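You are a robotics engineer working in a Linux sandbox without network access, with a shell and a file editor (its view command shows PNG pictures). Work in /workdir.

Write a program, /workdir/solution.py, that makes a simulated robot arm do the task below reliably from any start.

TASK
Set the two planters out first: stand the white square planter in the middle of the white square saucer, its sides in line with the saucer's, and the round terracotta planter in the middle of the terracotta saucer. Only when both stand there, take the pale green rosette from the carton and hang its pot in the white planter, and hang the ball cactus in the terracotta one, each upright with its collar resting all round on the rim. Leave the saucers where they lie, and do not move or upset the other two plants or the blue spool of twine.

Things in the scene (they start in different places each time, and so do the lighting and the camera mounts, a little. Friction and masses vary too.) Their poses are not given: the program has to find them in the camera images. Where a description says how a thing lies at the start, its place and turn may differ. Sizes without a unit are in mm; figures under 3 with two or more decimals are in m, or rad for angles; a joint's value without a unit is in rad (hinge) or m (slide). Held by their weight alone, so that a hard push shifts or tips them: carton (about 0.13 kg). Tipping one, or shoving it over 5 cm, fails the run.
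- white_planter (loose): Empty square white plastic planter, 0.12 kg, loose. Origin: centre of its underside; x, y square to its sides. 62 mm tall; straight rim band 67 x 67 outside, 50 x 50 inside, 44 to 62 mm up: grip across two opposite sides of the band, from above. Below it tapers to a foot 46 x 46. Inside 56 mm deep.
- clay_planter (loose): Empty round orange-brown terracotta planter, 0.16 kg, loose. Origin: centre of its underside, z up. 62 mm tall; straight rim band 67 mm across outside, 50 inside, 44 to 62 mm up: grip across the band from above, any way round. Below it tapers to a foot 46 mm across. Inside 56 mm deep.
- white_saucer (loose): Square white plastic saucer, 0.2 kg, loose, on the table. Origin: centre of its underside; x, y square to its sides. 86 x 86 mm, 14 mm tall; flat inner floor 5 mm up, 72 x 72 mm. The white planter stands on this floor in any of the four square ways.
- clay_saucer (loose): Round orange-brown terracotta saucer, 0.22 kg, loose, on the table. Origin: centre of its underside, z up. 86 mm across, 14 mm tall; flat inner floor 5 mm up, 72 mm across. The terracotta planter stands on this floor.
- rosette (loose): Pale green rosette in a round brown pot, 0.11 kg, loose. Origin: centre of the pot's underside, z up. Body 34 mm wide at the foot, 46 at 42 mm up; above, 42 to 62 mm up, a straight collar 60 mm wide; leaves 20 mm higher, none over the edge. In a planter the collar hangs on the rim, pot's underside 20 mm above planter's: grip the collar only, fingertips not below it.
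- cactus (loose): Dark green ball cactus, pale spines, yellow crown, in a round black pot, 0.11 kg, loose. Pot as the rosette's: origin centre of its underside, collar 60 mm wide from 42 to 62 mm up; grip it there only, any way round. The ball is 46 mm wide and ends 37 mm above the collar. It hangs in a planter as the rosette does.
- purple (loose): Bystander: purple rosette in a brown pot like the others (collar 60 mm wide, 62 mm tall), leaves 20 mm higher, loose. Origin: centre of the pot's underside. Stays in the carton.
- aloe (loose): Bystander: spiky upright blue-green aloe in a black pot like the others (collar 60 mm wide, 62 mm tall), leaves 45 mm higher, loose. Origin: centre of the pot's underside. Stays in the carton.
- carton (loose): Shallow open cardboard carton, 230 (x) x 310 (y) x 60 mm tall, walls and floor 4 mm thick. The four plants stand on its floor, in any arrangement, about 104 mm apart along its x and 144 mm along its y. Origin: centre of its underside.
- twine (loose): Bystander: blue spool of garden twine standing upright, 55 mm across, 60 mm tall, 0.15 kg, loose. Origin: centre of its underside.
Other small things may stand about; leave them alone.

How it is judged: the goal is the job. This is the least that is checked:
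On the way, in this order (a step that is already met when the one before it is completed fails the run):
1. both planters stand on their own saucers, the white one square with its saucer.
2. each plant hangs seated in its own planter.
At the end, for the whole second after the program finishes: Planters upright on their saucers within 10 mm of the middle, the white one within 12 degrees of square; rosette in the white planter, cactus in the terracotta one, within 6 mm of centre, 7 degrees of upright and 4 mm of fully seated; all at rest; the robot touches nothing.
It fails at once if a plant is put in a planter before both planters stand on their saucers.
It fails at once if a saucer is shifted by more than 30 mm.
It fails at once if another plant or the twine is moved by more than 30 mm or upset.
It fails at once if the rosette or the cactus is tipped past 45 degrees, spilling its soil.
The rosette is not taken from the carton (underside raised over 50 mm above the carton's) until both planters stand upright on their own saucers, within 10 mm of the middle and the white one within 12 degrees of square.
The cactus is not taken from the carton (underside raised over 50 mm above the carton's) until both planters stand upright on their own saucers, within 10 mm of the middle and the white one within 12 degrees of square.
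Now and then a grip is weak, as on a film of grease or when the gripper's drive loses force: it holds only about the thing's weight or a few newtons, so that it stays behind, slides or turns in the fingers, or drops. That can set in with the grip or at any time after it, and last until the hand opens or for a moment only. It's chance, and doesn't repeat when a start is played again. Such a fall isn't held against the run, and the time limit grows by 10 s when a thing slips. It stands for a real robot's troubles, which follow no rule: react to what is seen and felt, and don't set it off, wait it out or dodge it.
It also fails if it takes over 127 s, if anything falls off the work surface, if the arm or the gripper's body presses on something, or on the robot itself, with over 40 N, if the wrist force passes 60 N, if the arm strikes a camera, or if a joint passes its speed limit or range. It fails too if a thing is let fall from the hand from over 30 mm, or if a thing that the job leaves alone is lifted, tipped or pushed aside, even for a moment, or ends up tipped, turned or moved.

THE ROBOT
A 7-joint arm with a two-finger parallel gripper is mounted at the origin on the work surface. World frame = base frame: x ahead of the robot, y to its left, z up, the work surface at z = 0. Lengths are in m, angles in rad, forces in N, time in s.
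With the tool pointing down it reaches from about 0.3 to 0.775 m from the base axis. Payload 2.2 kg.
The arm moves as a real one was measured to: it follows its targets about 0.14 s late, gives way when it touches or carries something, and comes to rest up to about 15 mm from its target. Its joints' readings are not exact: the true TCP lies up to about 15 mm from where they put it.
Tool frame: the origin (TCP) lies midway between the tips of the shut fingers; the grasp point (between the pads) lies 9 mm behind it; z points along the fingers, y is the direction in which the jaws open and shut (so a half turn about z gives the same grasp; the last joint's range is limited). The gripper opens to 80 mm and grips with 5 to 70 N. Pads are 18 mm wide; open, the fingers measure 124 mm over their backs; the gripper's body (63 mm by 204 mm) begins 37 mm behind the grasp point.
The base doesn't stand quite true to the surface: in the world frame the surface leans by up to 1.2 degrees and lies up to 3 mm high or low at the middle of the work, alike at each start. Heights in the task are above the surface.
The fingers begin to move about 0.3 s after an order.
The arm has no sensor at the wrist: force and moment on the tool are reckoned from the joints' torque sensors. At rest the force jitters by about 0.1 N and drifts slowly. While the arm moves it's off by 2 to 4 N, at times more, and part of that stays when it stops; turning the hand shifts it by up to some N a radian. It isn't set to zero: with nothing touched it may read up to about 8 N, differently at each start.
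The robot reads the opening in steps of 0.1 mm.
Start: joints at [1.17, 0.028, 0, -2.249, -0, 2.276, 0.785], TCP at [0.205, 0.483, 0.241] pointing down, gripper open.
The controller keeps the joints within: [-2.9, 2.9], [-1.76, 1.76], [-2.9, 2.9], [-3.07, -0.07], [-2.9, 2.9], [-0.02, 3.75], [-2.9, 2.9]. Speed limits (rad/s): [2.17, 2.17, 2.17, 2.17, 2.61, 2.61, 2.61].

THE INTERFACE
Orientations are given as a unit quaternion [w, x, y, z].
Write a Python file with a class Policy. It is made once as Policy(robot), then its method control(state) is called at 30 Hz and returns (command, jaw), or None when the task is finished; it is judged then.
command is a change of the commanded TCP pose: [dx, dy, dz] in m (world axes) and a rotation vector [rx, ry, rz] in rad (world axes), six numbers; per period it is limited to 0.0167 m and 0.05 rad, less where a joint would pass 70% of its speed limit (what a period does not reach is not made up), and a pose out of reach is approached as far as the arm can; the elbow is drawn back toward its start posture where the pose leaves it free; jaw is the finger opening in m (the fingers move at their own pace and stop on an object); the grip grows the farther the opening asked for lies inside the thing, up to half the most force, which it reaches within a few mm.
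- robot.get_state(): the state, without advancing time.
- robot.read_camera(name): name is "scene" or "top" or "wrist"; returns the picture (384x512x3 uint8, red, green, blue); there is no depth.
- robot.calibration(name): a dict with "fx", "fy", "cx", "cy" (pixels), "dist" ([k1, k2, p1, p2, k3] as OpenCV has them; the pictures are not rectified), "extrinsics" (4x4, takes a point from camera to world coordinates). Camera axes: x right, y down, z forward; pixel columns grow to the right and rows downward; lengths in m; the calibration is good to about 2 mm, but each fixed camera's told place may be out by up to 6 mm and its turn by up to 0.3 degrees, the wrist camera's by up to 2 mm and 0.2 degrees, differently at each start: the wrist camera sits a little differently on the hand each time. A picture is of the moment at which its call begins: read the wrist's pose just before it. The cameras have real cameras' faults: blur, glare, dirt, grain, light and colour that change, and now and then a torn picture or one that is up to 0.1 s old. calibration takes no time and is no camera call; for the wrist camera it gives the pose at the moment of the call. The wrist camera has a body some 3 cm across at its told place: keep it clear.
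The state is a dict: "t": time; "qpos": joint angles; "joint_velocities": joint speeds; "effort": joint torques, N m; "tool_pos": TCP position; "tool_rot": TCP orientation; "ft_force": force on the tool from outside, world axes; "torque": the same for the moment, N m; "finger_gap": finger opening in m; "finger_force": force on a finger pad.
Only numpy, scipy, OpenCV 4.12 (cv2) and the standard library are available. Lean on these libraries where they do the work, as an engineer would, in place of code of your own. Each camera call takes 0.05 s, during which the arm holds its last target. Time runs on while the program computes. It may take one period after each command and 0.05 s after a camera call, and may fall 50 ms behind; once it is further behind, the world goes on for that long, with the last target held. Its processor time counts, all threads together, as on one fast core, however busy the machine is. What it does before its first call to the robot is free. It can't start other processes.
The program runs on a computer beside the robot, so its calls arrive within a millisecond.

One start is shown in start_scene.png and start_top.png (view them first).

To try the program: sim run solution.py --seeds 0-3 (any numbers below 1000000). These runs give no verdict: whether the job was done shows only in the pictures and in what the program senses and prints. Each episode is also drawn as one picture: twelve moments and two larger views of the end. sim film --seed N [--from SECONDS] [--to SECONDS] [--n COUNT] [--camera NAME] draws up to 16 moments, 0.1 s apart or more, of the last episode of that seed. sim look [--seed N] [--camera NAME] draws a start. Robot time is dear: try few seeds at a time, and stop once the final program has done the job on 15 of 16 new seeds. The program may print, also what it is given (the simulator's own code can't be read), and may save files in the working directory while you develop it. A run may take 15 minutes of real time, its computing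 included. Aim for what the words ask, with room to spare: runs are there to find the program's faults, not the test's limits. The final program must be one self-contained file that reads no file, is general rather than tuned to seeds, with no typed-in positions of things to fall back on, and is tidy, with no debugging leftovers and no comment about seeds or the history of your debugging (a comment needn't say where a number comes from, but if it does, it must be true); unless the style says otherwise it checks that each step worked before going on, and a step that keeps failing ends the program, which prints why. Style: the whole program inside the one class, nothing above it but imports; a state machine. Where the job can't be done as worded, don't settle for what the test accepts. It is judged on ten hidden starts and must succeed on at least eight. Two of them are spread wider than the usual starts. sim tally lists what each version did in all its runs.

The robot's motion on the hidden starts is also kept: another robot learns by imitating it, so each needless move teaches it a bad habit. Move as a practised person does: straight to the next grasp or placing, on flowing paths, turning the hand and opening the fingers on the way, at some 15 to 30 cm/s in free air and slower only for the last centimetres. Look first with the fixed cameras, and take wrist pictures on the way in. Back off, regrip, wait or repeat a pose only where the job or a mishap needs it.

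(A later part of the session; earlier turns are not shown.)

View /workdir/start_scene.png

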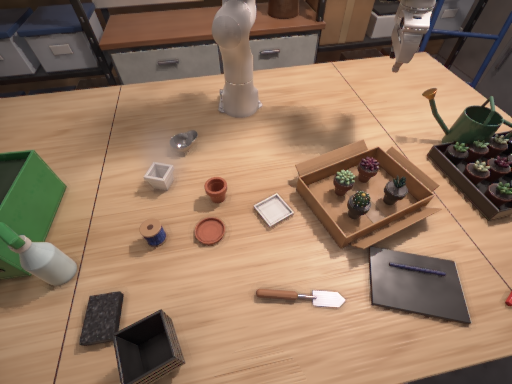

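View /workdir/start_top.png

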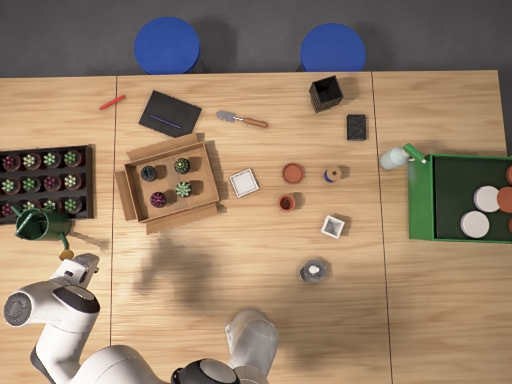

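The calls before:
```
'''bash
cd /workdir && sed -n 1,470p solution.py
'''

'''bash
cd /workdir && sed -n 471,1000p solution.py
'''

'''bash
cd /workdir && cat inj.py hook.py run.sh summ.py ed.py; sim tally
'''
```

```text
from collections import deque

import cv2
import numpy as np
from scipy.optimize import linear_sum_assignment
from scipy.spatial.transform import Rotation


class Policy:
    """Stands two planters on their saucers, then hangs a plant in each.

    A state machine: each `state_*` method runs once a period and returns the next state.

        survey -> reach -> grip -> carry -> release -> check -> reach ... -> leave -> done

    A lost or badly placed thing leads through `search` back to `reach`, a load that lands on a
    rim through `reaim` back to `carry`, and a step that keeps failing to `failed`.
    The fixed cameras give a rough map. The wrist camera then fits
    each thing's outline in the arm's own coordinates, which cancels the joints' errors.
    A pose is (x, y, z, yaw), in m and rad; a thing's z is that of its underside.
    """

    # Each thing to be moved: its target, its underside's height above the target's, the width
    # across the grip, the opening around it and the fingertips' height above its underside.
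    # The cactus is held high on its collar, so that its crown clears the gripper's body.
    JOBS = {
        "white_planter": dict(target="white_saucer", seat=0.005, width=0.067, jaw=0.080, tips=0.048),
        "clay_planter": dict(target="clay_saucer", seat=0.005, width=0.067, jaw=0.080, tips=0.048),
        "rosette": dict(target="white_planter", seat=0.020, width=0.060, jaw=0.078, tips=0.049),
        "cactus": dict(target="clay_planter", seat=0.020, width=0.060, jaw=0.078, tips=0.0545),
    }
    # Radius and height of the cylinder that holds each thing.
    SIZES = {
        "white_saucer": (0.055, 0.014), "clay_saucer": (0.043, 0.014),
        "white_planter": (0.045, 0.062), "clay_planter": (0.034, 0.062),
        "rosette": (0.030, 0.082), "cactus": (0.030, 0.099),
        "purple": (0.030, 0.082), "aloe": (0.030, 0.107), "twine": (0.034, 0.060),
    }
    CARTON = (0.113, 0.153, 0.060)  # half length, half width, height of the walls
    CARTON_FLOOR = 0.004

    # Looks in the fixed cameras: the height they are seen at, and nested bands of
    # (half width, colour), the colour as in `colours` and relative to the surroundings.
    LOOKS = {
        "white_saucer": (0.012, [(0.043, (0.05, -0.22, -0.37)), (0.034, (0.14, -0.25, -0.40))]),
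        "clay_saucer": (0.012, [(0.043, (-0.26, 0.62, 0.25)), (0.034, (-0.14, 0.60, 0.20))]),
        "white_planter": (0.062, [(0.0335, (0.16, -0.24, -0.40)), (0.024, (-0.16, -0.19, -0.39))]),
        "clay_planter": (0.062, [(0.0335, (-0.13, 0.50, 0.17)), (0.024, (-0.58, 0.97, 0.37))]),
        "rosette": (0.072, [(0.029, (0.08, -0.72, -0.29))]),
        "cactus": (0.072, [(0.029, (-0.17, -0.52, -0.20))]),
        "purple": (0.072, [(0.029, (-0.21, 0.45, -0.47))]),
        "aloe": (0.072, [(0.029, (-0.24, -0.52, -0.54))]),
    }
    # The plants, and weights on (brightness, redness, yellowness, speckle) that tell them apart.
    PLANTS = {
        "rosette": (3, -0.5, 0, 0), "cactus": (0, -0.5, 1.5, 4),
        "purple": (0, 1.5, -0.5, 0), "aloe": (-1, -0.5, -0.5, -4),
    }
    # Outlines for the wrist camera: rings of (half width, height where the side is hidden,
    # height where it faces the camera, channel of `contrast` that is higher inside the ring).
    RINGS = {
        "white_saucer": [(0.043, 0.014, 0.007, 0)],
        "clay_saucer": [(0.043, 0.014, 0.0, 0)],
        "white_planter": [(0.0335, 0.062, 0.062, 0), (0.025, 0.062, 0.062, 1)],
        "clay_planter": [(0.0335, 0.062, 0.044, 0), (0.025, 0.062, 0.062, 1)],
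        "rosette": [(0.028, 0.072, 0.072, 0)],
        "cactus": [(0.030, 0.062, 0.062, 0), (0.0048, 0.098, 0.098, 1)],
    }
    # Lowest height of the fingertips over a thing's underside at which its outline is trusted.
    VIEW = {"white_saucer": 0.062, "clay_saucer": 0.062, "white_planter": 0.070, "clay_planter": 0.070,
            "rosette": 0.082, "cactus": 0.076}
    # Edges of a pad's silhouette in the wrist camera, in mm: x, y beyond the pad's face, z.
    PAD_EDGES = [((6.4, 7.0, -0.7), (6.4, 1.5, -0.7)), ((5.0, 0.0, -0.9), (2.0, 0.0, -1.5)),
                 ((-4.6, 0.0, -0.3), (-8.6, 0.0, -2.3)), ((-8.8, 0.0, -3.3), (-9.0, 0.0, -7.3)),
                 ((-8.6, 0.0, -12.1), (-9.5, 0.0, -16.1)), ((-9.6, 1.0, -17.0), (-9.6, 6.0, -17.0))]
    # The hand as boxes in the tool frame: centre x, half x, centre |y|, half y, height above the tips.
    HAND = [(0, 0.010, 0.046, 0.008, 0.0), (0, 0.012, 0.050, 0.012, 0.022),
            (0, 0.032, 0.0, 0.102, 0.046), (0.060, 0.026, 0.0, 0.028, 0.072)]

    # The arm: links as (a, d, alpha), and a spring model of how it trails its target, fitted to
    # its logged motion: stiffness at the joints and at the tool, joint friction and damping.
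    LINKS = [(0, 0.333, 0), (0, 0, -np.pi / 2), (0, 0.316, np.pi / 2), (0.0825, 0, np.pi / 2),
             (-0.0825, 0.384, -np.pi / 2), (0, 0, np.pi / 2), (0.088, 0, np.pi / 2)]
    JOINT_STIFFNESS = np.diag([40.0, 30, 50, 25, 35, 25, 10])
    TOOL_STIFFNESS = np.diag([400.0, 400, 400, 15, 15, 15])
    FRICTION = np.array([0.35, 0.75, 0.1, 1.0, 1.0, 0.55, 0.33])
    DAMPING = np.array([0.0, 4.5, 0.0, 2.4, 1.0, 0.3, 0.2])

    CELL = 0.004            # of the map
    SPEED = 0.26            # across
    CLIMB = 0.18            # up and down
    CREEP = 0.024           # for the last millimetres
    ACCEL = 0.85
    TURN = 1.1
    MARGIN = 0.025          # kept above whatever is passed over
    BUMP = 5.5              # N, a force that means contact
    FIRM = 20.0             # N on a pad, below which a grip is weak
    ATTEMPTS = 5            # for each thing
    PATIENCE = 12.0         # s in one state

    def __init__(self, robot):
        cv2.setNumThreads(1)
        self.robot = robot
        self.gx, self.gy = np.meshgrid(np.arange(0.10, 0.90, self.CELL, dtype=np.float32),
                                       np.arange(-0.76, 0.76, self.CELL, dtype=np.float32), indexing="ij")
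        self.in_reach = abs(np.hypot(self.gx, self.gy) - 0.54) < 0.27
        self.to_linear = (255 * (np.arange(256) / 255) ** 2.2).astype(np.float32)
        self.state, self.entered, self.reason = "survey", 0.0, ""
        self.pose = {}                  # best estimate of each thing
        self.fixtures = np.zeros((0, 4))  # carton walls and clutter, as discs (x, y, radius, top)
        self.mistaken = []              # places where a thing was expected but not seen
        self.todo, self.attempts = [], 0
        self.held = None                # the held thing's underside, in the tool frame
        self.jaw = 0.08
        self.ref = None                 # where the hand should be now
        self.vel, self.dt = np.zeros(4), 1 / 30
        self.bias = np.zeros(6)         # added to the reference to take out the arm's sag
        self.drag = np.zeros(7)         # the way each joint's friction is loaded, -1 to 1
        self.trail = deque(maxlen=30)   # recent references
        self.felt = deque(maxlen=12)    # recent (time, height, upward force)
        self.mount_errors = []          # of the wrist camera, in the tool frame
        self.last_picture = -1.0

    def control(self, state):
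        self.sense(state)
        if self.ref is None:
            self.ref = np.r_[self.tcp, self.yaw]
            self.sent, self.sent_at = (self.tcp.copy(), self.rot), self.now
        following = getattr(self, "state_" + self.state)()
        if following == self.state and self.now - self.entered > self.PATIENCE:
            following = self.fail(f"stuck in '{self.state}' with {self.todo[:1]}")
        if following != self.state:
            self.state, self.entered = following, self.now
        return None if self.state == "done" else (self.command(), self.jaw)

    # ------------------------------------------------------------------ states

    def state_survey(self):
        """Maps the table from the fixed cameras and orders the jobs."""
        missing = self.make_map(self.fixed_views())
        if missing:
            self.attempts += 1
            return self.fail(f"cannot find the {missing}") if self.attempts >= self.ATTEMPTS else "survey"

        def length(order):
            stops = [self.tcp] + [self.pose[n] for name in order for n in (name, self.JOBS[name]["target"])]
            return np.linalg.norm(np.diff([p[:2] for p in stops], axis=0), axis=1).sum()

        planters = ["white_planter", "clay_planter"]
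        self.todo = min(planters + ["rosette", "cactus"], planters[::-1] + ["rosette", "cactus"], key=length)
        self.attempts = 0
        self.picture()
        return self.start_reach()

    def state_reach(self):
        """Flies to the thing and comes down around it, refining its pose on the way."""
        name, job = self.job()
        self.track(name)
        goal = self.goal_for(name, job["tips"])
        self.fly(goal, name)
        above = self.tcp[2] - goal[2]
        if self.unseen():
            self.mistaken.append(self.pose[name].copy())
            return self.retry(f"cannot see the {name} from above")
        if self.push(above < 0.05 and self.centred(goal, 0.015)) > self.BUMP:
            if above > 0.006:
                return self.retry(f"the hand met something above the {name}")
            self.stop()
            goal[2] = self.tcp[2] + 0.001
        elif above > 0.004 or not self.centred(goal, 0.003):
            return "reach"
        self.grip_pose, self.jaw = goal, job["width"] - 0.010
        return "grip"

    def state_grip(self):
        """Shuts the fingers and checks that they hold something of the right width."""
        name, job = self.job()
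        self.steer(np.clip(7 * (self.grip_pose - self.ref), -self.CREEP, self.CREEP))
        if self.squeeze > self.FIRM and abs(self.gap - job["width"]) < 0.003:
            self.held = self.rot.inv().apply(self.pose[name][:3] - self.tcp) * [1, 0, 1]
            self.grip_gap = self.gap
            if job["target"] not in self.JOBS and self.attempts == 0:
                self.pose[job["target"]][2] = self.pose[name][2]  # both stand on the table
            self.start_move(job["target"], self.place_yaw, known=job["target"] in self.JOBS)
            return "carry"
        if self.now - self.entered > 1.0:
            return self.retry(f"no firm grip on the {name}")
        return "grip"

    def state_carry(self):
        """Carries the thing over and lowers it until it is felt to stand."""
        name, job = self.job()
        target = job["target"]
        if self.lost():
            return self.retry(f"the {name} slipped out of the fingers")
        weak = self.squeeze < self.FIRM
        if weak and self.vel[2] > 0 and np.linalg.norm(self.tcp - self.grip_pose[:3]) < 0.02:
            return "put_back"
        if not self.known:
            self.track(target)
        goal = self.goal_for(target, job["seat"])
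        goal[:3] -= self.rot.apply(self.held)
        self.fly(goal, target, press=0.025)
        if self.unseen():
            return self.start_reaim(f"cannot see the {target} past the {name}")

        above = self.tcp[2] - goal[2]
        arriving = above < 0.06 and self.vel[2] <= 0 and self.centred(goal, 0.015)
        push = self.push(arriving)
        if above > 0.018:
            return self.start_reaim(f"the {name} landed on the {target}'s rim") if push > self.BUMP else "carry"
        # A weak grip lets the fingers slide on past the seat without feeling it.
        if push > self.BUMP or (push > 2.0 and self.stalled()) or (arriving and above < (-0.005 if weak else -0.014)):
            self.stop()
            self.pose[name] = np.r_[self.tcp + self.rot.apply(self.held), self.yaw]
            self.jaw = job["jaw"]
            return "release"
        return "carry"

    def state_put_back(self):
        """Sets a weakly held thing down where it has just been lifted from."""
        self.steer(np.clip(5 * (self.grip_pose - self.ref), -0.06, 0.06))
        down = abs(self.vel[2]) < 0.015 and self.vel[2] <= 0 and self.tcp[2] - self.grip_pose[2] < 0.003
        if self.lost() or down or self.now - self.entered > 1.5:
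            return self.retry(f"the grip on the {self.todo[0]} went weak")
        return "put_back"

    def state_reaim(self):
        """Lifts the load back and aside, so that the camera sees the whole target."""
        name, job = self.job()
        target = job["target"]
        if self.lost():
            return self.retry(f"the {name} slipped out of the fingers")
        height = self.obstacles((name,), within=0.12)[:, 3].max() + self.held[2] + self.MARGIN
        aside = self.pose[target][:2] - self.rot.apply([0.055, 0, 0])[:2] - self.ref[:2]
        free = self.ramp(self.ref[2] - height, -0.02, -0.01)
        self.steer(np.clip([*(4 * free * aside), 5 * (height - self.ref[2]), 0], -0.15, 0.15))
        if np.hypot(*aside) < 0.006:
            self.measure(target, self.picture())
        if len(self.fits) >= 3:
            self.start_move(target, self.ref[3], known=True)
            return "carry"
        return "reaim" if self.now - self.entered < 4.0 else self.fail(f"cannot see the {target}")

    def state_release(self):
        """Waits for the fingers to come clear."""
        name, job = self.job()
        self.hold()
        if self.gap < job["width"] + 0.005:
            return "release"
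        self.held = None
        self.start_move(name, self.ref[3], known=True)
        return "check"

    def state_check(self):
        """Looks at the placed thing while the hand rises from it."""
        name, job = self.job()
        self.rise(self.top(name) + 0.06)
        self.track(name, every=0.1)
        late = self.now - self.entered > 1.8
        if len(self.fits) >= (1 if late else 3) and self.placed(name):
            return self.next_job()
        if late:
            return self.retry(f"the {name} does not sit right on the {job['target']}")
        return "check"

    def state_search(self):
        """After a mishap: lets go, rises and finds the thing again."""
        name, job = self.job()
        self.jaw = job["jaw"]
        waited = self.now - self.entered
        if self.gap < job["width"] + 0.005 and waited < 1.0:
            self.hold()
            return "search"
        height = self.top(name) + 0.05 if waited < 2.5 else 0.26
        self.rise(height + 0.01)
        if self.tcp[2] < height - 0.01 or abs(self.vel).max() > 0.06:
            return "search"
        if self.refind(name, wide=waited > 2.5):
            return self.next_job() if self.placed(name) else self.start_reach()
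        if waited > 6.0:
            return self.fail(f"the {name} is not standing anywhere in sight")
        return "search"

    def state_leave(self):
        """Lets the hand come to rest clear of the last plant."""
        self.hold()
        return "leave" if self.now - self.entered < 0.3 else "done"

    def state_failed(self):
        """Brings the arm to rest and says why."""
        self.hold()
        if self.now - self.entered < 0.5:
            return "failed"
        print("Gave up:", self.reason)
        return "done"

    # ------------------------------------------------------------------ transitions

    def job(self):
        return self.todo[0], self.JOBS[self.todo[0]]

    def start_reach(self):
        name, job = self.job()
        self.jaw = job["jaw"]
        grip_yaw, self.place_yaw = self.choose_yaws(name)
        self.start_move(name, grip_yaw)
        return "reach"

    def start_reaim(self, reason):
        self.stop()
        self.start_move(self.job()[1]["target"], self.ref[3])
        return self.setback(reason, "reaim")

    def next_job(self):
        self.todo.pop(0)
        self.attempts, self.mistaken = 0, []
        return self.start_reach() if self.todo else "leave"

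    def start_move(self, name, yaw, known=False):
        """Begins to track `name`; it is `known` if it has been measured where it now stands."""
        self.goal_yaw, self.prior, self.fits = yaw, self.pose[name].copy(), []
        self.known = self.seen = known
        self.rest_force, self.moved_at = None, self.now

    def setback(self, reason, remedy):
        """Counts a failed step and returns the state that remedies it, while attempts last."""
        print(f"{self.now:.1f} s: {reason}")
        self.attempts += 1
        return remedy if self.attempts < self.ATTEMPTS else self.fail(f"{reason}, after {self.attempts} attempts")

    def retry(self, reason):
        self.held = None
        if self.vel[2] <= 0:
            self.stop()
        return self.setback(reason, "search")

    def fail(self, reason):
        self.reason = reason
        return "failed"

    def lost(self):
        return self.gap < self.grip_gap - 0.004

    def placed(self, name):
        job = self.JOBS[name]
        off = self.pose[name] - self.pose[job["target"]]
        square = name != "white_planter" or abs(self.wrap(off[3], np.pi / 2)) < np.radians(8)
        return square and np.hypot(*off[:2]) < 0.007 and -0.012 < off[2] - job["seat"] < 0.005

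    # ------------------------------------------------------------------ motion

    @staticmethod
    def wrap(angle, period=2 * np.pi):
        return (angle + period / 2) % period - period / 2

    @staticmethod
    def ramp(value, low, high):
        return float(np.clip((value - low) / (high - low), 0, 1))

    def sense(self, state):
        self.now, self.tcp = state["t"], np.asarray(state["tool_pos"])
        self.rot = Rotation.from_quat(state["tool_rot"], scalar_first=True)
        ahead = self.rot.apply([1, 0, 0])
        self.yaw = np.arctan2(ahead[1], ahead[0])
        if self.ref is not None:
            self.yaw = self.ref[3] + self.wrap(self.yaw - self.ref[3])
            self.dt = np.clip(self.now - self.sent_at, 1 / 30, 0.09)
        self.gap, self.squeeze = state["finger_gap"], state["finger_force"]
        self.joints = state["qpos"]
        self.felt.append((self.now, self.tcp[2], state["ft_force"][2]))

    def top(self, name):
        return self.pose[name][2] + self.SIZES[name][1]

    def goal_for(self, name, height):
        """The hand's pose `height` above a thing's underside, square to it if that matters."""
        x, y, z, yaw = self.pose[name]
        turn = self.wrap(yaw - self.goal_yaw, np.pi / 2) if self.todo[0] == "white_planter" else 0.0
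        return np.array([x, y, z + height, self.goal_yaw + turn])

    def centred(self, goal, tolerance):
        return np.hypot(*(goal[:2] - self.tcp[:2])) < tolerance and abs(goal[3] - self.yaw) < 15 * tolerance

    def push(self, armed):
        """How much the upward force has grown since the descent was `armed`."""
        forces = [force for _, _, force in self.felt]
        if not armed:
            self.rest_force = None
            return 0.0
        if self.rest_force is None:
            self.rest_force = np.median(forces[-6:])
        self.rest_force += 0.03 * np.clip(forces[-1] - self.rest_force, -2, 2)
        return min(forces[-2:]) - self.rest_force

    def stalled(self):
        """Whether the hand has stopped sinking although it is being lowered."""
        times, heights, _ = np.array(self.felt).T
        return self.tcp[2] - self.ref[2] > 0.005 and np.interp(self.now - 0.1, times, heights) - self.tcp[2] < 0.0005

    def stop(self):
        """Ends a descent where the hand is."""
        self.ref[:3], self.vel[:] = self.tcp, 0.0
        self.trail.clear()

    def steer(self, wanted):
        """Moves the reference on by one step, at a velocity that changes smoothly."""
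        change = np.asarray(wanted) - self.vel
        change[:2] *= min(1.0, self.ACCEL * self.dt / (np.hypot(*change[:2]) + 1e-9))
        limits = np.array([self.ACCEL, 4.0]) * self.dt
        change[2:] = np.clip(change[2:], -limits, limits)
        self.vel += change
        self.ref += self.vel * self.dt

    def hold(self):
        self.steer(np.zeros(4))

    def rise(self, height):
        self.steer([0, 0, np.clip(5 * (height - self.ref[2]), 0, 0.65 * self.CLIMB), 0])

    def fly(self, goal, name, press=0.0):
        """One step along an arc that clears everything and ends straight down on `goal`.

        The hand and its load stay above the thing `name` until it has been seen and the hand is
        over it. The descent creeps on for `press` beyond the goal, feeling for contact.
        """
        hang = 0.0 if self.held is None else self.held[2]
        to_go = goal[:2] - self.ref[:2]
        distance, turn = np.hypot(*to_go), goal[3] - self.ref[3]
        heading = to_go / (distance + 1e-9)

        # Height needed here and ahead: each obstacle is a plateau with sloping sides.
        along = np.linspace(0, distance, 20)
        path = self.ref[:2] + along[:, None] * heading
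        discs = self.obstacles((name, self.todo[0]))
        apart = np.linalg.norm(path[:, None] - discs[:, :2], axis=2) - discs[:, 2]
        floor = (discs[:, 3] - 2.0 * np.maximum(apart - 0.065, 0)).max(axis=1)
        floor = np.maximum(floor, 0.055) + hang + self.MARGIN
        hover = self.top(name) + hang + (0.018 if self.seen else 0.036)
        clear = max((floor - 0.4 * along).max(), hover + 0.008)
        cruise = clear + 0.03 * self.ramp(distance, 0.01, 0.12)

        # Near the goal the allowed height falls off like a funnel, whose neck opens once centred.
        funnel = hover + 3.0 * max(distance - 0.006, 0.04 * abs(turn) - 0.006, 0)
        height = min(max(cruise, min(self.ref[2], floor.max() + cruise - clear)), funnel)
        miss = max(np.hypot(*(goal[:2] - self.tcp[:2])), 0.04 * abs(goal[3] - self.yaw))
        sink = min(self.CLIMB, self.CREEP + 2.2 * max(self.ref[2] - goal[2] - 0.005, 0))
        if self.seen and distance < 0.006 and miss < 0.016:
            height = goal[2] - press
            room = self.tcp[2] - hang - self.top(name)
            if room > -0.004:
                tolerance = 0.003 + 0.3 * max(room - 0.012, 0)
                sink *= 1 - self.ramp(miss, tolerance, tolerance + 0.004)
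        elif distance > 0.10:
            sink = min(sink, max(self.ref[2] - height, 0) * self.SPEED / (distance - 0.05) + 0.01)
        climb = np.clip(7 * (height - self.ref[2]), -sink, self.CLIMB)

        # Go across only when high enough, and time the turn to end with the travel.
        free = self.ramp(self.ref[2] - min(clear, funnel), -0.034, -0.006) if distance > 0.015 else 1.0
        speed = min(self.SPEED, np.sqrt(self.ACCEL * distance), 5.5 * distance)
        speed = min(speed, max(distance * self.TURN / (abs(turn) + 1e-9), 0.6 * speed))
        rate = min(self.TURN, 5 * abs(turn), abs(turn) * 1.5 * self.SPEED / max(distance - 0.04, 0.01))
        radius = np.hypot(*path.T)
        k = radius.argmin()
        if 0 < k < len(path) - 1 and radius[k] < 0.34:
            heading = heading + path[k] / radius[k] * (0.34 - radius[k]) / max(along[k], 0.08)
            heading /= np.hypot(*heading)
        self.steer([*(free * speed * heading), climb, free * rate * np.sign(turn)])

    def jacobian(self):
```

```text
        """Tool velocity (linear, angular) for unit speed of each joint."""
        frame, axes, origins = np.eye(4), [], []
        for (a, d, alpha), angle in zip(self.LINKS, self.joints):
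            c, s, ca, sa = np.cos(angle), np.sin(angle), np.cos(alpha), np.sin(alpha)
            frame = frame @ [[c, -s, 0, a], [s * ca, c * ca, -sa, -sa * d], [s * sa, c * sa, ca, ca * d], [0, 0, 0, 1]]
            axes.append(frame[:3, 2])
            origins.append(frame[:3, 3])
        return np.c_[np.cross(axes, self.tcp - origins), axes].T

    def lead(self):
        """How far the target must lead the hand to overcome the joints' friction and damping."""
        jacobian = self.jacobian()
        speeds = np.linalg.pinv(jacobian) @ np.r_[self.vel[:3], 0, 0, self.vel[3]]
        self.drag += (np.sign(speeds) - self.drag) * (1 - np.exp(-abs(speeds) * self.dt / 0.003))
        stiffness = self.JOINT_STIFFNESS + jacobian.T @ self.TOOL_STIFFNESS @ jacobian
        return jacobian @ np.linalg.solve(stiffness, self.FRICTION * self.drag + self.DAMPING * speeds)

    def command(self):
        """The change of commanded pose, corrected for where the arm trails or sags."""
        self.trail.append((self.now, *self.ref))
        trail = np.array(self.trail)
        moments = self.now - np.array([0.11, 0.16, 0.21])
        due = np.array([np.interp(moments, trail[:, 0], column).mean() for column in trail.T[1:]])

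        def pointing_down(yaw):
            return Rotation.from_euler("xz", [np.pi, yaw])

        if self.state not in ("survey", "release", "failed") and not (self.state == "grip" and self.squeeze > 1):
            error = np.r_[due[:3] - self.tcp, (pointing_down(due[3]) * self.rot.inv()).as_rotvec()]
            gain = np.array([2.5, 2.5, 2.5, 1.5, 1.5, 1.5]) / (1 + np.linalg.norm(self.vel[:3]) / 0.1)
            limit = np.array([0.02, 0.02, 0.02, 0.05, 0.05, 0.08])
            self.bias = np.clip(self.bias + gain * self.dt * np.clip(error, -limit / 3, limit / 3), -limit, limit)

        position, rotation = self.sent
        offset = self.bias + self.lead()
        shift = self.ref[:3] + offset[:3] - position
        twist = (Rotation.from_rotvec(offset[3:]) * pointing_down(self.ref[3]) * rotation.inv()).as_rotvec()
        shift *= min(1.0, 0.016 / (np.linalg.norm(shift) + 1e-12))
        twist *= min(1.0, 0.049 / (np.linalg.norm(twist) + 1e-12))
        self.sent, self.sent_at = (position + shift, Rotation.from_rotvec(twist) * rotation), self.now
        return np.r_[shift, twist]

    # ------------------------------------------------------------------ clearance

    def obstacles(self, ignore, around=None, within=np.inf):
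        """Everything but the things in `ignore`, as discs (x, y, radius, top)."""
        things = [(*pose[:2], self.SIZES[name][0], self.top(name))
                  for name, pose in self.pose.items() if name not in ignore]
        discs = np.vstack([things, self.fixtures])
        return discs[np.hypot(*(discs[:, :2] - (self.tcp if around is None else around)[:2]).T) - discs[:, 2] < within]

    def crowding(self, point, yaws, ignore):
        """For each yaw, a cost that grows as the open hand at `point` comes near anything."""
        discs = self.obstacles(ignore, point, within=0.18)
        dx, dy = (discs[:, :2] - point[:2]).T
        cos, sin = np.cos(yaws)[:, None], np.sin(yaws)[:, None]
        x, y = cos * dx + sin * dy, abs(cos * dy - sin * dx)
        room = np.full(len(yaws), 0.1)
        for cx, hx, cy, hy, up in self.HAND:
            beside = np.hypot(np.maximum(abs(x - cx) - hx, 0), np.maximum(abs(y - cy) - hy, 0)) - discs[:, 2]
            room = np.minimum(room, np.maximum(beside, 1.5 * (point[2] + up - discs[:, 3])).min(axis=1, initial=0.1))
        return 5 * np.logaddexp(0, (0.008 - room) / 0.005)

    def choose_yaws(self, name):
        """The yaws for gripping and placing that leave room and need the least turning."""
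        job = self.JOBS[name]
        options = []
        for thing, height in ((name, job["tips"]), (job["target"], job["seat"] + job["tips"])):
            pose = self.pose[thing]
            bearing = np.arctan2(pose[1], pose[0])
            if name == "white_planter":
                yaws = pose[3] + np.arange(-6, 7) * np.pi / 2
            else:
                yaws = self.ref[3] + np.radians(np.arange(-300, 300, 6))
            yaws = yaws[abs(yaws - bearing - 0.4) < 1.9]  # keeps the last joint well within its range
            cost = self.crowding(pose[:3] + [0, 0, height], yaws, (name, thing)) + 0.1 * (yaws - bearing) ** 2
            options.append((yaws, cost))
        (grip, grip_cost), (place, place_cost) = options
        cost = (grip_cost + 0.5 * abs(grip - self.ref[3]))[:, None] + place_cost + 0.5 * abs(place - grip[:, None])
        i, j = np.unravel_index(cost.argmin(), cost.shape)
        return grip[i], place[j]

    # ------------------------------------------------------------------ fixed cameras

    @staticmethod
    def project(cal, x, y, z):
        """Pixel columns and rows of world points."""
        pose = cal["extrinsics"].tolist()
        x, y, z = x - pose[0][3], y - pose[1][3], z - pose[2][3]
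        u, v, depth = (x * pose[0][k] + y * pose[1][k] + z * pose[2][k] for k in range(3))
        u, v = u / np.maximum(depth, 0.01), v / np.maximum(depth, 0.01)
        k1, k2, p1, p2, k3 = map(float, cal["dist"])
        r2 = np.minimum(u * u + v * v, 2.0)
        radial = 1 + r2 * (k1 + r2 * (k2 + r2 * k3))
        return (float(cal["fx"]) * (u * radial + 2 * p1 * u * v + p2 * (r2 + 2 * u * u)) + float(cal["cx"]),
                float(cal["fy"]) * (v * radial + 2 * p2 * u * v + p1 * (r2 + 2 * v * v)) + float(cal["cy"]))

    @staticmethod
    def colours(image):
        """Brightness, redness and yellowness on a log scale, so that lighting only shifts them."""
        log = cv2.log(image.astype(np.float32) + (0.12 * float(np.median(image[::8, ::8])) + 1))
        return cv2.transform(log, np.float32([[0.17, 0.17, 0.17], [2, -2, 0], [0.75, 0.75, -1.5]]))

    def fixed_views(self):
        """Both fixed cameras' views, each the median of three pictures against grain and tears."""
        views = []
        for name in ("top", "scene"):
            image = np.median([self.robot.read_camera(name) for _ in range(3)], axis=0)
            views.append((self.colours(image), self.robot.calibration(name)))
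        return views

    def plan_view(self, view, height):
        """A picture laid out on the map, true for whatever lies at `height`."""
        image, cal = view
        return cv2.remap(image, *self.project(cal, self.gx, self.gy, float(height)), cv2.INTER_LINEAR,
                         borderMode=cv2.BORDER_REPLICATE)

    def from_point(self, point):
        return np.hypot(self.gx - point[0], self.gy - point[1])

    def peak(self, score):
        cell = np.unravel_index(score.argmax(), score.shape)
        return np.array([self.gx[cell], self.gy[cell]], float), float(score[cell])

    def likeness(self, plan, name, yaw=0.0):
        """Correlation of a plan view with a thing's looks."""
        bands, square = self.LOOKS[name][1], name.startswith("white")
        half = int(np.ceil(bands[0][0] * (1.35 if square else 1) / self.CELL)) + 2
        size = 2 * half + 1
        axis = (np.arange(4 * size) - 2 * size + 0.5) * self.CELL / 4
        turned = (axis[:, None] + 1j * axis) * np.exp(-1j * yaw)
        radius = np.maximum(abs(turned.real), abs(turned.imag)) if square else abs(turned)
        template = np.zeros(radius.shape + (3,), np.float32)
        for outer, colour in bands:
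            template[radius < outer] = colour
        template = cv2.GaussianBlur(cv2.resize(template, (size, size), interpolation=cv2.INTER_AREA), (0, 0), 0.6)
        return np.pad(cv2.matchTemplate(plan, template, cv2.TM_CCOEFF_NORMED), half)

    def find(self, views, name, allowed):
        """Where the views agree best on a thing: its pose and the score."""
        plans = [self.plan_view(view, self.LOOKS[name][0]) for view in views]
        found = []
        for yaw in np.arange(8) * np.pi / 16 if name.startswith("white") else [0.0]:
            first, *others = (self.likeness(plan, name, yaw) for plan in plans)
            score = first + sum(0.3 * other + 0.7 * cv2.dilate(other, np.ones((5, 5))) for other in others)
            point, value = self.peak(score * allowed / len(plans))
            found.append((np.r_[point, 0.0, yaw], value))
        return max(found, key=lambda item: item[1])

    def find_carton(self, views, near):
        """Centre and yaw of the rectangle of edges, at the walls' height, around the cell `near`."""
        edges = 0
        for view in views:
            bright = self.plan_view(view, self.CARTON[2])[..., 0]
            gx, gy = cv2.Sobel(bright, -1, 0, 1, ksize=1), cv2.Sobel(bright, -1, 1, 0, ksize=1)
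            edges = edges + np.dstack([gx * gx - gy * gy, 2 * gx * gy]) / (gx * gx + gy * gy + 0.04 ** 2)[..., None]
        edges = cv2.GaussianBlur(edges, (0, 0), 1.0)
        a, b, half = round(self.CARTON[0] / self.CELL), round(self.CARTON[1] / self.CELL), 68
        found = []
        for yaw in np.radians(np.arange(-90, 90, 2)):
            cos, sin = np.cos(yaw), np.sin(yaw)
            warp = np.float32([[cos, sin, near[1] - half * (cos + sin)], [-sin, cos, near[0] - half * (cos - sin)]])
            turned = cv2.warpAffine(edges, warp, (2 * half + 1,) * 2, flags=cv2.INTER_LINEAR | cv2.WARP_INVERSE_MAP)
            across = turned @ np.float32([np.cos(2 * yaw), np.sin(2 * yaw)])
            long, short = cv2.blur(across, (2 * b + 1, 1))[:, b:-b], -cv2.blur(across, (1, 2 * a + 1))[a:-a]
            score = long[:-2 * a] + long[2 * a:] + short[:, :-2 * b] + short[:, 2 * b:]
            i, j = np.unravel_index(score.argmax(), score.shape)
            column, row = warp @ [j + b, i + a, 1]
            found.append((score[i, j], self.gx[0, 0] + row * self.CELL + 1j * (self.gy[0, 0] + column * self.CELL), yaw))
        return max(found, key=lambda item: item[0])[1:]

    def find_plants(self, views, score):
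        """Takes the four best plant-like spots and names them; returns the weakest score."""
        plans = self.plan_view(views[0], 0.075), self.plan_view(views[1], 0.085)
        points, traits = [], []
        for _ in self.PLANTS:
            point, value = self.peak(score)
            radius = self.from_point(point)
            score = score * (radius > 0.06)
            top, side = (np.r_[p[radius < 0.021].mean(axis=0), p[radius < 0.021, 0].std()] for p in plans)
            points.append(point)
            traits.append(top + 0.5 * side)
        _, order = linear_sum_assignment(np.array(list(self.PLANTS.values())) @ np.array(traits).T, maximize=True)
        for name, k in zip(self.PLANTS, order):
            self.pose[name] = np.r_[points[k], self.CARTON_FLOOR, 0.0]
        return value

    def find_clutter(self, views, allowed):
        """Other things, as discs: columns of space that neither camera sees the table through."""
        masks = []
        for image, cal in views:
            table = np.median(self.plan_view((image, cal), 0.0)[self.in_reach][::16], axis=0)
            bright, red, yellow = cv2.split(cv2.GaussianBlur(image, (0, 0), 1.0) - table)
            masks.append((((np.hypot(red, yellow) > 0.33) | (bright < -0.45)).astype(np.uint8), cal))
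        solid, height = allowed.astype(np.uint8), np.zeros(self.gx.shape)
        for level in (0.02, 0.05, 0.08, 0.11, 0.14):
            solid = solid & self.plan_view(masks[0], level) & self.plan_view(masks[1], level)
            solid = cv2.morphologyEx(solid, cv2.MORPH_OPEN, np.ones((3, 3)))
            height[solid > 0] = level + 0.02
        discs = np.dstack([self.gx, self.gy, np.full(height.shape, 2 * self.CELL), height])[::3, ::3]
        return discs[(discs[..., 3] > 0) & (np.hypot(discs[..., 0], discs[..., 1]) > 0.2)]

    def make_map(self, views):
        """Finds everything on the table; returns the name of a thing that is missing, if any."""
        top = self.plan_view(views[0], self.LOOKS["rosette"][0])
        plants = [self.likeness(top, name) * self.in_reach for name in self.PLANTS]
        together = cv2.blur(sum(cv2.dilate(score, np.ones((41, 41))) for score in plants) * self.in_reach, (15, 15))
        centre, yaw = self.find_carton(views, np.unravel_index(together.argmax(), together.shape))
        local = (self.gx + 1j * self.gy - centre) * np.exp(-1j * yaw)
        outside = np.maximum(abs(local.real) - self.CARTON[0], abs(local.imag) - self.CARTON[1])
        if self.find_plants(views, np.max(plants, axis=0) * (outside < -0.028)) < 0.4:
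            return "four plants"

        free = outside > 0.025
        for name in ("white_saucer", "clay_saucer", "white_planter", "clay_planter"):
            self.pose[name], score = self.find(views, name, free & self.in_reach)
            if score < 0.45:
                return name
            free &= self.from_point(self.pose[name]) > 0.06
        blue = cv2.blur(-self.plan_view(views[1], 0.008)[..., 2], (7, 7))
        spots = cv2.morphologyEx(blue, cv2.MORPH_TOPHAT, np.ones((17, 17)))
        self.pose["twine"] = np.r_[self.peak(spots * free * self.in_reach * (outside > 0.04))[0], 0.0, 0.0]

        unit = self.ring(square=True, count=120, extent=1.0)[0]
        rim = centre + (unit.real * self.CARTON[0] + 1j * unit.imag * self.CARTON[1]) * np.exp(1j * yaw)
        walls = [(point.real, point.imag, 0.004, self.CARTON[2]) for point in rim]
        free &= (outside > 0.06) & (self.from_point(self.tcp) > 0.15)
        self.fixtures = np.vstack([walls, self.find_clutter(views, free)])
        return None

    # ------------------------------------------------------------------ wrist camera

    def picture(self):
        """A wrist picture and its calibration, corrected by where the pads appear in it."""
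        self.last_picture = self.now
        cal = self.robot.calibration("wrist")
        image = self.robot.read_camera("wrist")
        if self.held is None and self.gap > 0.077 and len(self.mount_errors) < 12:
            pads = self.fit("pads", (image, cal), np.r_[self.tcp, 0.0], 0.004)
            if pads:
                self.mount_errors.append(self.rot.inv().apply(pads[0][:3] - self.tcp))
        extrinsics = np.array(cal["extrinsics"])
        if self.mount_errors:
            extrinsics[:3, 3] -= self.rot.apply(np.median(self.mount_errors, axis=0).clip(-0.0035, 0.0035))
        return image, dict(cal, extrinsics=extrinsics)

    def pixels(self, cal, points):
        return np.stack(self.project(cal, points[..., 0], points[..., 1], points[..., 2]), axis=-1)

    @staticmethod
    def ring(square=False, count=48, extent=0.8):
        """Points on a ring of half width 1, and their outward normals, as complex numbers."""
        if square:
            normals = np.repeat(1j ** np.arange(4), count // 4)
            return normals * (1 + 1j * np.tile(np.linspace(-extent, extent, count // 4), 4)), normals
        normals = np.exp(2j * np.pi * np.arange(count) / count)
        return normals, normals

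    @staticmethod
    def in_space(flat, height):
        return np.c_[flat.real, flat.imag, np.broadcast_to(height, flat.shape)]

    def outline(self, name, pose, camera):
        """A thing's edge points relative to its origin, with their tangents and channels."""
        if name == "pads":
            ends = np.array(self.PAD_EDGES) / 1000 + [0, self.gap / 2, 0]
            ends = np.vstack([ends[:, ::-1], ends * [1, -1, 1]])
            points = np.linspace(ends[:, 0], ends[:, 1], 4, axis=1).reshape(-1, 3)
            tangents = np.repeat(ends[:, 1] - ends[:, 0], 4, axis=0)
            tangents /= np.linalg.norm(tangents, axis=1, keepdims=True)
            return self.rot.apply(points), self.rot.apply(-tangents), np.ones(len(points), int)
        unit, normals = (v * np.exp(1j * pose[3]) for v in self.ring(name.startswith("white")))
        eye = complex(*(camera[:2] - pose[:2]))
        parts = []
        for half, hidden, facing, channel in self.RINGS[name]:
            height = np.where(((eye - half * unit) * normals.conj()).real > 0, facing, hidden)
            points, tangents = self.in_space(half * unit, height), self.in_space(1j * normals, 0.0)
            if name == "cactus" and channel == 0:  # only the collar's flanks have a clear edge
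                flanks = abs((normals.conj() * eye).real / abs(eye) - 0.1) < 0.4
                points, tangents = points[flanks], tangents[flanks]
            elif name == "cactus":  # the crown is a ball, whose outline faces the camera
                centre = points.mean(axis=0)
                turn = Rotation.align_vectors(camera - pose[:3] - centre, [0, 0, 1])[0]
                points, tangents = turn.apply(points[::2] - centre) + centre, turn.apply(tangents[::2])
            parts.append((points, tangents, np.full(len(points), channel)))
        return tuple(np.concatenate(part) for part in zip(*parts))

    def open_view(self, name, cal):
        """Mask of the wrist picture in which neither the hand nor its load hides `name`."""
        parts = [[(x, y, -0.046) for x in (-0.02, 0.016) for y in (-0.102, 0.102)]]
        if name != "pads":
            parts += [[(x, side * (self.gap / 2 + y), z) for x in (-0.011, 0.009)
                       for y, z in ((-0.002, 0.0), (0.014, 0.0), (-0.002, -0.02), (0.01, -0.046), (0.026, -0.046))]
                      for side in (-1, 1)]
        if self.held is not None:
            load, job = self.job()
            half = job["width"] / 2 + 0.003
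            unit = self.ring(load.startswith("white"), count=16, extent=1.0)[0]
            rings = [(half - 0.010, 0.0), (half, 0.042), (half, 0.075)]
            parts.append(np.vstack([self.in_space(r * unit, -z) for r, z in rings]) + self.held)
        mask = np.zeros((384, 512), np.uint8)
        mask[4:-4, 4:-4] = 255
        for part in parts:
            corners = self.pixels(cal, self.rot.apply(part) + self.tcp).astype(np.int32)
            cv2.fillConvexPoly(mask, cv2.convexHull(corners), 0)
        return mask

    def contrast(self, name, image, cal, pose, mask):
        """Two channels in which a thing's rings stand out, scaled by the colour around it."""
        image = cv2.medianBlur(image, 3)
        image = image.astype(np.float32) if name == "rosette" else cv2.LUT(image, self.to_linear)
        image = cv2.GaussianBlur(image, (0, 0), 1.0)
        around = self.pixels(cal, self.in_space(0.08 * self.ring()[0], 0.0) + pose[:3]).astype(int)
        columns, rows = around.clip(0, [511, 383]).T
        clear = mask[rows, columns] > 0
        ground = (np.median(image[rows[clear], columns[clear]], axis=0) if clear.any() else 0 * image[0, 0]) + 1
        if name == "rosette":
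            return self.leaf_hull(cv2.transform(image, np.float32([[-0.7, 1, -0.3]] / ground)), cal, pose)
        dark = (-1 / 3, -1 / 3, -1 / 3)
        weights = {"white": [(-1, -1, 2), dark], "clay": [(3, -3, 0), dark], "pads": [dark, dark],
                   "cactus": [ground / ground[0] * (-1.5, 0, 1.5), (1, 0, 0)]}[name.split("_")[0]]
        field = cv2.transform(image, np.float32(np.array(weights) / ground / 2.2))
        if name == "cactus":  # wipes out the pale spines, and evens out the shading of the crown
            field[..., 0] = cv2.morphologyEx(field[..., 0], cv2.MORPH_CLOSE, np.ones((9, 9)))
            field[..., 1] = (field[..., 1] + 0.01) ** 0.3
        return field

    def leaf_hull(self, green, cal, pose):
        """The filled convex hull of the green leaves at `pose`."""
        hull = np.zeros(green.shape, np.float32)
        rim = self.pixels(cal, self.in_space(0.045 * self.ring()[0], 0.072) + pose[:3]).astype(np.int32)
        near = cv2.fillConvexPoly(np.zeros(green.shape, np.uint8), rim, 1) > 0
        level = np.percentile(green[near], 95) if near.any() else 0.0
        if level > 0.08:
            leaves = cv2.morphologyEx((green > 0.4 * level).astype(np.uint8), cv2.MORPH_CLOSE, np.ones((5, 5)))
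            labels = cv2.connectedComponents(leaves)[1]
            plant = labels == np.bincount(labels[near])[1:].argmax() + 1
            cv2.fillConvexPoly(hull, cv2.convexHull(cv2.findNonZero(plant.astype(np.uint8))), 1)
        return cv2.GaussianBlur(hull, (0, 0), 2.0)[..., None].repeat(2, axis=2)

    def fit(self, name, shot, guess, window):
        """Fits a thing's outline within `window` of `guess`.

        Returns its pose, the covariance and the share of the outline that was found, or None.
        """
        image, cal = shot
        mask = self.open_view(name, cal)
        field = self.contrast(name, image, cal, guess, mask)
        pose = np.array(guess, float)

        def edges():
            points, tangents, channels = self.outline(name, pose, cal["extrinsics"][:3, 3])
            at = self.pixels(cal, points + pose[:3])
            normals = (self.pixels(cal, points + pose[:3] + 1e-4 * tangents) - at)[:, ::-1] * [-1, 1]
            return points, channels, at, normals / np.linalg.norm(normals, axis=1, keepdims=True)

        def strength(spots, normals, channels):
            inner, outer, visible = (cv2.remap(layer, (spots + step * normals[:, None]).astype(np.float32), None,
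                                               cv2.INTER_LINEAR) for layer, step in ((field, -1), (field, 1), (mask, 0)))
            return (inner - outer)[np.arange(len(channels)), :, channels] / 2 * (visible > 250), visible > 250

        points, channels, at, normals = edges()
        steps = np.arange(-window, window + 0.001, 0.002)
        shifts = np.stack(np.meshgrid(steps, steps, [0.0]), axis=-1).reshape(-1, 3)
        middle = pose[:3] + points.mean(axis=0)
        spots = at[:, None] + self.pixels(cal, middle + shifts) - self.pixels(cal, middle)
        pose[:3] += shifts[np.tanh(strength(spots, normals, channels)[0] / 0.05).sum(axis=0).argmax()]

        start, prior = pose.copy(), np.diag(np.array([0.02, 0.02, 0.015, 0.2 if name.startswith("white") else 1e-4]) ** -2)
        for span in (3.5, 3.0) if name == "pads" else (8.0, 5.0, 3.5, 3.5):
            points, channels, at, normals = edges()
            steps, rows = np.arange(-span, span + 0.1, 0.5), np.arange(len(at))
            edge, visible = strength(at[:, None] + normals[:, None] * steps[:, None], normals, channels)
            k = (edge * np.exp(-0.5 * (steps / span) ** 2)).argmax(axis=1).clip(1, len(steps) - 2)
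            for _ in range(2):
                k = (k + np.sign(edge[rows, k + 1] - edge[rows, k - 1]).astype(int)
                     * (np.maximum(edge[rows, k + 1], edge[rows, k - 1]) > edge[rows, k])).clip(1, len(steps) - 2)
            before, best, after = (edge[rows, k + d] for d in (-1, 0, 1))
            visible = visible.all(axis=1)
            found = visible & (best > 0.012) & (best >= np.maximum(before, after))
            residual = steps[k] + found * 0.25 * (before - after) / np.minimum(before - 2 * best + after, -1e-9)
            moves = np.stack([*(np.broadcast_to(axis, points.shape) for axis in np.eye(3)), np.cross([0, 0, 1], points)])
            jacobian = ((self.pixels(cal, points + pose[:3] + 1e-4 * moves) - at) * normals).sum(axis=2).T / 1e-4
            change = np.zeros(4)
            for scale in (span / 2, span / 3, 1.2, 1.2):
                weight = found * np.minimum(best / 0.04, 1) / (1 + ((residual - jacobian @ change) / scale) ** 2) ** 2 / 4
                information = jacobian.T @ (jacobian * weight[:, None]) + prior
                change = np.linalg.solve(information, jacobian.T @ (weight * residual) + prior @ (start - pose))
            pose += change
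        agreeing = found & (abs(residual - jacobian @ change) < 1.8)
        support = min(agreeing[channels == c].sum() / max(visible[channels == c].sum(), 6) for c in set(channels))
        if agreeing.sum() < 14 or support < 0.35 or abs(pose[2] - guess[2]) > 0.025:
            return None
        return pose, np.linalg.inv(information), agreeing.sum() / len(agreeing)

    def measure(self, name, shot):
        """Adds a picture to the estimate of a thing's pose. Far and fast views count less."""
        found = self.fit(name, shot, self.pose[name], 0.014 if self.seen else 0.036)
        if found is None:
            return
        self.fits.append((*found[:2], self.tcp.copy(), np.linalg.norm(self.vel[:3])))
        spread = np.array([0.005, 0.005, 0.004, 0.1] if self.known else [0.02, 0.02, 0.012 if self.held is None else 0.003, 0.2])
        poses = np.array([fit[0] for fit in self.fits[-10:]])
        weights = []
        for _, covariance, tcp, speed in self.fits[-10:]:
            moved = np.hypot(*(tcp - self.tcp)[:2]) + 0.3 * abs(tcp[2] - self.tcp[2])
            slack = 0.0004 + 0.03 * moved + 0.004 * speed
            weights.append(np.linalg.inv(covariance + np.diag([slack, slack, slack, 0.01 + 0.2 * moved]) ** 2))
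        weights = np.array(weights)
        estimate = np.median(poses[-3:], axis=0) if len(poses) > 2 else poses[0]
        for _ in range(4):
            misfit = np.einsum("ni,nij,nj->n", poses - estimate, weights, poses - estimate)
            trusted = weights / (1 + misfit / 6)[:, None, None]
            estimate = np.linalg.solve(trusted.sum(axis=0) + np.diag(spread ** -2),
                                       np.einsum("nij,nj->i", trusted, poses) + self.prior / spread ** 2)
        self.pose[name] = estimate
        agreeing = [pose for pose, _, tcp, _ in self.fits
                    if np.hypot(*(tcp - estimate[:3])[:2]) < 0.05 and np.hypot(*(pose - estimate)[:2]) < 0.003]
        self.seen = self.seen or len(agreeing) >= 2

    def track(self, name, every=0.14):
        """Takes wrist pictures of a thing while the hand passes through where they are good."""
        offset = self.tcp - self.pose[name][:3]
        if (np.hypot(*offset[:2]) < 0.07 and offset[2] > self.VIEW[name]
                and self.now - self.last_picture > every and np.linalg.norm(self.vel[:3]) < 0.19):
            self.measure(name, self.picture())

    def unseen(self):
        """Whether the hand has waited over the goal in vain."""
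        if self.seen or np.linalg.norm(self.vel[:3]) > 0.03:
            self.moved_at = self.now
        return self.now - self.moved_at > 2.0

    def refind(self, name, wide):
        """Looks for a thing standing near the hand or, if `wide`, anywhere; returns whether it is."""
        target = self.JOBS[name]["target"]
        image, cal = shot = self.picture()
        allowed = self.in_reach & (self.from_point(self.tcp) < (np.inf if wide else 0.14))
        for other, pose in self.pose.items():
            if other not in (name, target):
                allowed &= self.from_point(pose) > (0.045 if self.SIZES[other][1] > 0.02 else 0.012)

        # From above a bare saucer looks much like its planter: rule out the line of sight to it.
        saucer = self.fit(target, shot, self.pose[target], 0.024) if target not in self.JOBS else None
        if saucer and saucer[2] > 0.8:
            eye = cal["extrinsics"][:3, 3]
            allowed &= self.from_point(eye + (saucer[0][:3] - eye) * (eye[2] - 0.062) / (eye[2] - 0.014)) > 0.035

        guesses, remaining = [], allowed
        for _ in range(2):
            guess, score = self.find([(self.colours(image), cal)], name, remaining)
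            remaining = remaining & (self.from_point(guess) > 0.04)
            if score > 0.3:
                guesses.append(guess)
        guesses.append(self.pose[name])
        standing = []
        for guess in guesses:
            heights = [self.pose[name][2], self.pose[target][2] + self.JOBS[name]["seat"]]
            on_target = np.hypot(*(guess - self.pose[target])[:2]) < 0.035
            found = self.fit(name, shot, np.r_[guess[:2], heights[int(on_target)], guess[3]], 0.024)
            if found and found[2] > 0.5 and allowed.flat[self.from_point(found[0]).argmin()]:
                standing.append(found)
        if standing:
            self.pose[name] = max(standing, key=lambda found: found[2])[0]
        elif wide:
            for pose in self.mistaken + [self.pose[target]]:
                allowed &= self.from_point(pose) > 0.05
            guess, score = self.find(self.fixed_views(), name, allowed)
            if score > 0.6:
                self.pose[name] = guess
                return True
        return bool(standing)
```

```text
_Q=Policy
class Policy(_Q):
    """dev only: provokes the recovery paths"""
    done=()
    def control(s,st):
        c=super().control(st)
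        if c is None or not s.todo:return c
        n=s.todo[0];J=s.JOBS[n];el=s.now-s.entered
        if n=='white_planter' and 'w' not in s.done:
            if s.state=='search':s.done+=('w',)
            elif s.state=='put_back' or(s.state=='carry' and el>.05):return c[0],s.grip_gap+.0001
        if n=='clay_planter' and 'c' not in s.done:
            if s.state=='search':s.done+=('c',)
            elif s.state=='carry' and s.gap>s.grip_gap+.002:s.grip_gap=1
            elif s.state=='carry' and el>.8 and np.hypot(*(s.tcp-s.pose[J['target']][:3])[:2])<.03:return c[0],.08
        if n=='rosette' and 'r' not in s.done and s.state=='carry':
            s.done+=('r',);s.pose['white_planter'][:2]+=[.013,.004]
        return c


_P = Policy
import pickle, time
class Policy(_P):
    def __init__(s, r):
        super().__init__(r); s.L=[]; s.S=[]; s.F=[]; s.fx=[]; s.id=time.time_ns(); s.prev=None
    def picture(s):
        s.S.append(dict(t=s.now,st=s.st,state=s.state,held=None if s.held is None else s.held.copy(),vel=s.vel.copy(),job=s.todo[:1])); sh=super().picture(); s.S[-1].update(im=sh[0],cal=sh[1]); return sh
    def fit(s,name,shot,guess,window):
        r=super().fit(name,shot,guess,window); s.F.append(dict(i=len(s.S)-1,name=name,guess=np.array(guess),window=window,res=r)); return r
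    def control(s, st):
        s.st=st
        try: c=super().control(st)
        except Exception:
            import traceback; print(traceback.format_exc()); c=None
        s.L.append(dict(st=st,ref=s.ref.copy(),bias=s.bias.copy(),state=s.state,job=s.todo[:1],pose={k:v.copy() for k,v in s.pose.items()},held=None if s.held is None else s.held.copy(),rest=getattr(s,'rest_force',None),jaw=s.jaw,c=c))
        if c is None:
            for k in range(0,len(s.S),60): pickle.dump([x.pop('im') for x in s.S[k:k+60]],open('data/i_%d_%04d.pkl'%(s.id,k),'wb'))
            pickle.dump(dict(L=s.L,S=s.S,F=s.F,fx=s.fx,fixtures=s.fixtures,me=s.mount_errors),open('data/r_%d.pkl'%s.id,'wb')); print('log',s.id)
        return c
cat solution.py hook.py $2 > dev.py; sim run dev.py --seeds $1
from lib import *
for k in map(int,sys.argv[1:]):
    d=load(k,False);L=d['L'];print('== run',k,runs()[k][-12:],'T %.1f'%L[-1]['st']['t'],'mount',np.median(d['me'],0)*1e3,len(d['me']))
    for a,b in zip(L,L[1:]):
        if a['state']==b['state'] or not a['job']:continue
        n=a['job'][0];J=Policy.JOBS[n];st=b['st'];p=pol(dict(st=st,held=None));P=a['pose']
        if a['state']=='grip':print('  %.1f'%st['t'],n[:7],'grip: obj in tool',p.rot.inv().apply(P[n][:3]-p.tcp)*1e3,'gap %.1f'%(p.gap*1e3),'z %.1f'%(P[n][2]*1e3),b['state'] if b['state']!='carry' else '',end=' | ')
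        elif a['state']=='carry':print('%.1f'%st['t'],b['state'],(np.r_[b['pose'][n]-P[J['target']]]*U-[0,0,J['seat']*1e3,0])[:3],end=' | ')
        elif a['state']=='check':o=(b['pose'][n]-P[J['target']])*U-[0,0,J['seat']*1e3,0];o[3]=(o[3]+45)%90-45 if n[0]=='w' else 0;print('%.1f'%st['t'],'seen',o,b['state'])
        elif b['state'] not in('grip','check','done'):print('  %.1f'%st['t'],a['state'],'->',b['state'])
    F=[f for f in d['F'] if f['name']!='pads'];print('  fits',len(F),'none',[(f['name'][:7],round(d['S'][f['i']]['t'],1)) for f in F if not f['res']])
s=open('solution.py').read()
def between(a,b,new):
    global s
    i=s.index(a);j=s.index(b,i);s=s[:i]+new+s[j:]
def rep(a,b):
    global s
    assert a in s,a
    s=s.replace(a,b)
def save():open('solution.py','w').write(s)
version 1, probe0.py: 1 runs, on seeds 0; peak wrist force 0 N, highest fall 0 mm, largest shift of a thing to be left alone 0 mm
version 2, probe1.py: 1 runs, on seeds 0; peak wrist force 2 N, highest fall 0 mm, largest shift of a thing to be left alone 0 mm
version 3, dev.py: 1 runs, on seeds 0; peak wrist force 0 N, highest fall 0 mm, largest shift of a thing to be left alone 0 mm
version 4, dev.py: 1 runs, on seeds 0; peak wrist force 8 N, highest fall 0 mm, largest shift of a thing to be left alone 0 mm
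version 5, dev.py: 2 runs, on seeds 1-2; peak wrist force 14 N, highest fall 4 mm, largest shift of a thing to be left alone 22 mm
version 6, dev.py: 3 runs, on seeds 2-4; peak wrist force 10 N, highest fall 0 mm, largest shift of a thing to be left alone 0 mm
version 7, dev.py: 4 runs, on seeds 5-8; peak wrist force 10 N, highest fall 6 mm, largest shift of a thing to be left alone 0 mm
version 8, dev.py: 2 runs, on seeds 9-10; peak wrist force 5 N, highest fall 31 mm, largest shift of a thing to be left alone 0 mm
The program as it stands hasn't run.
```

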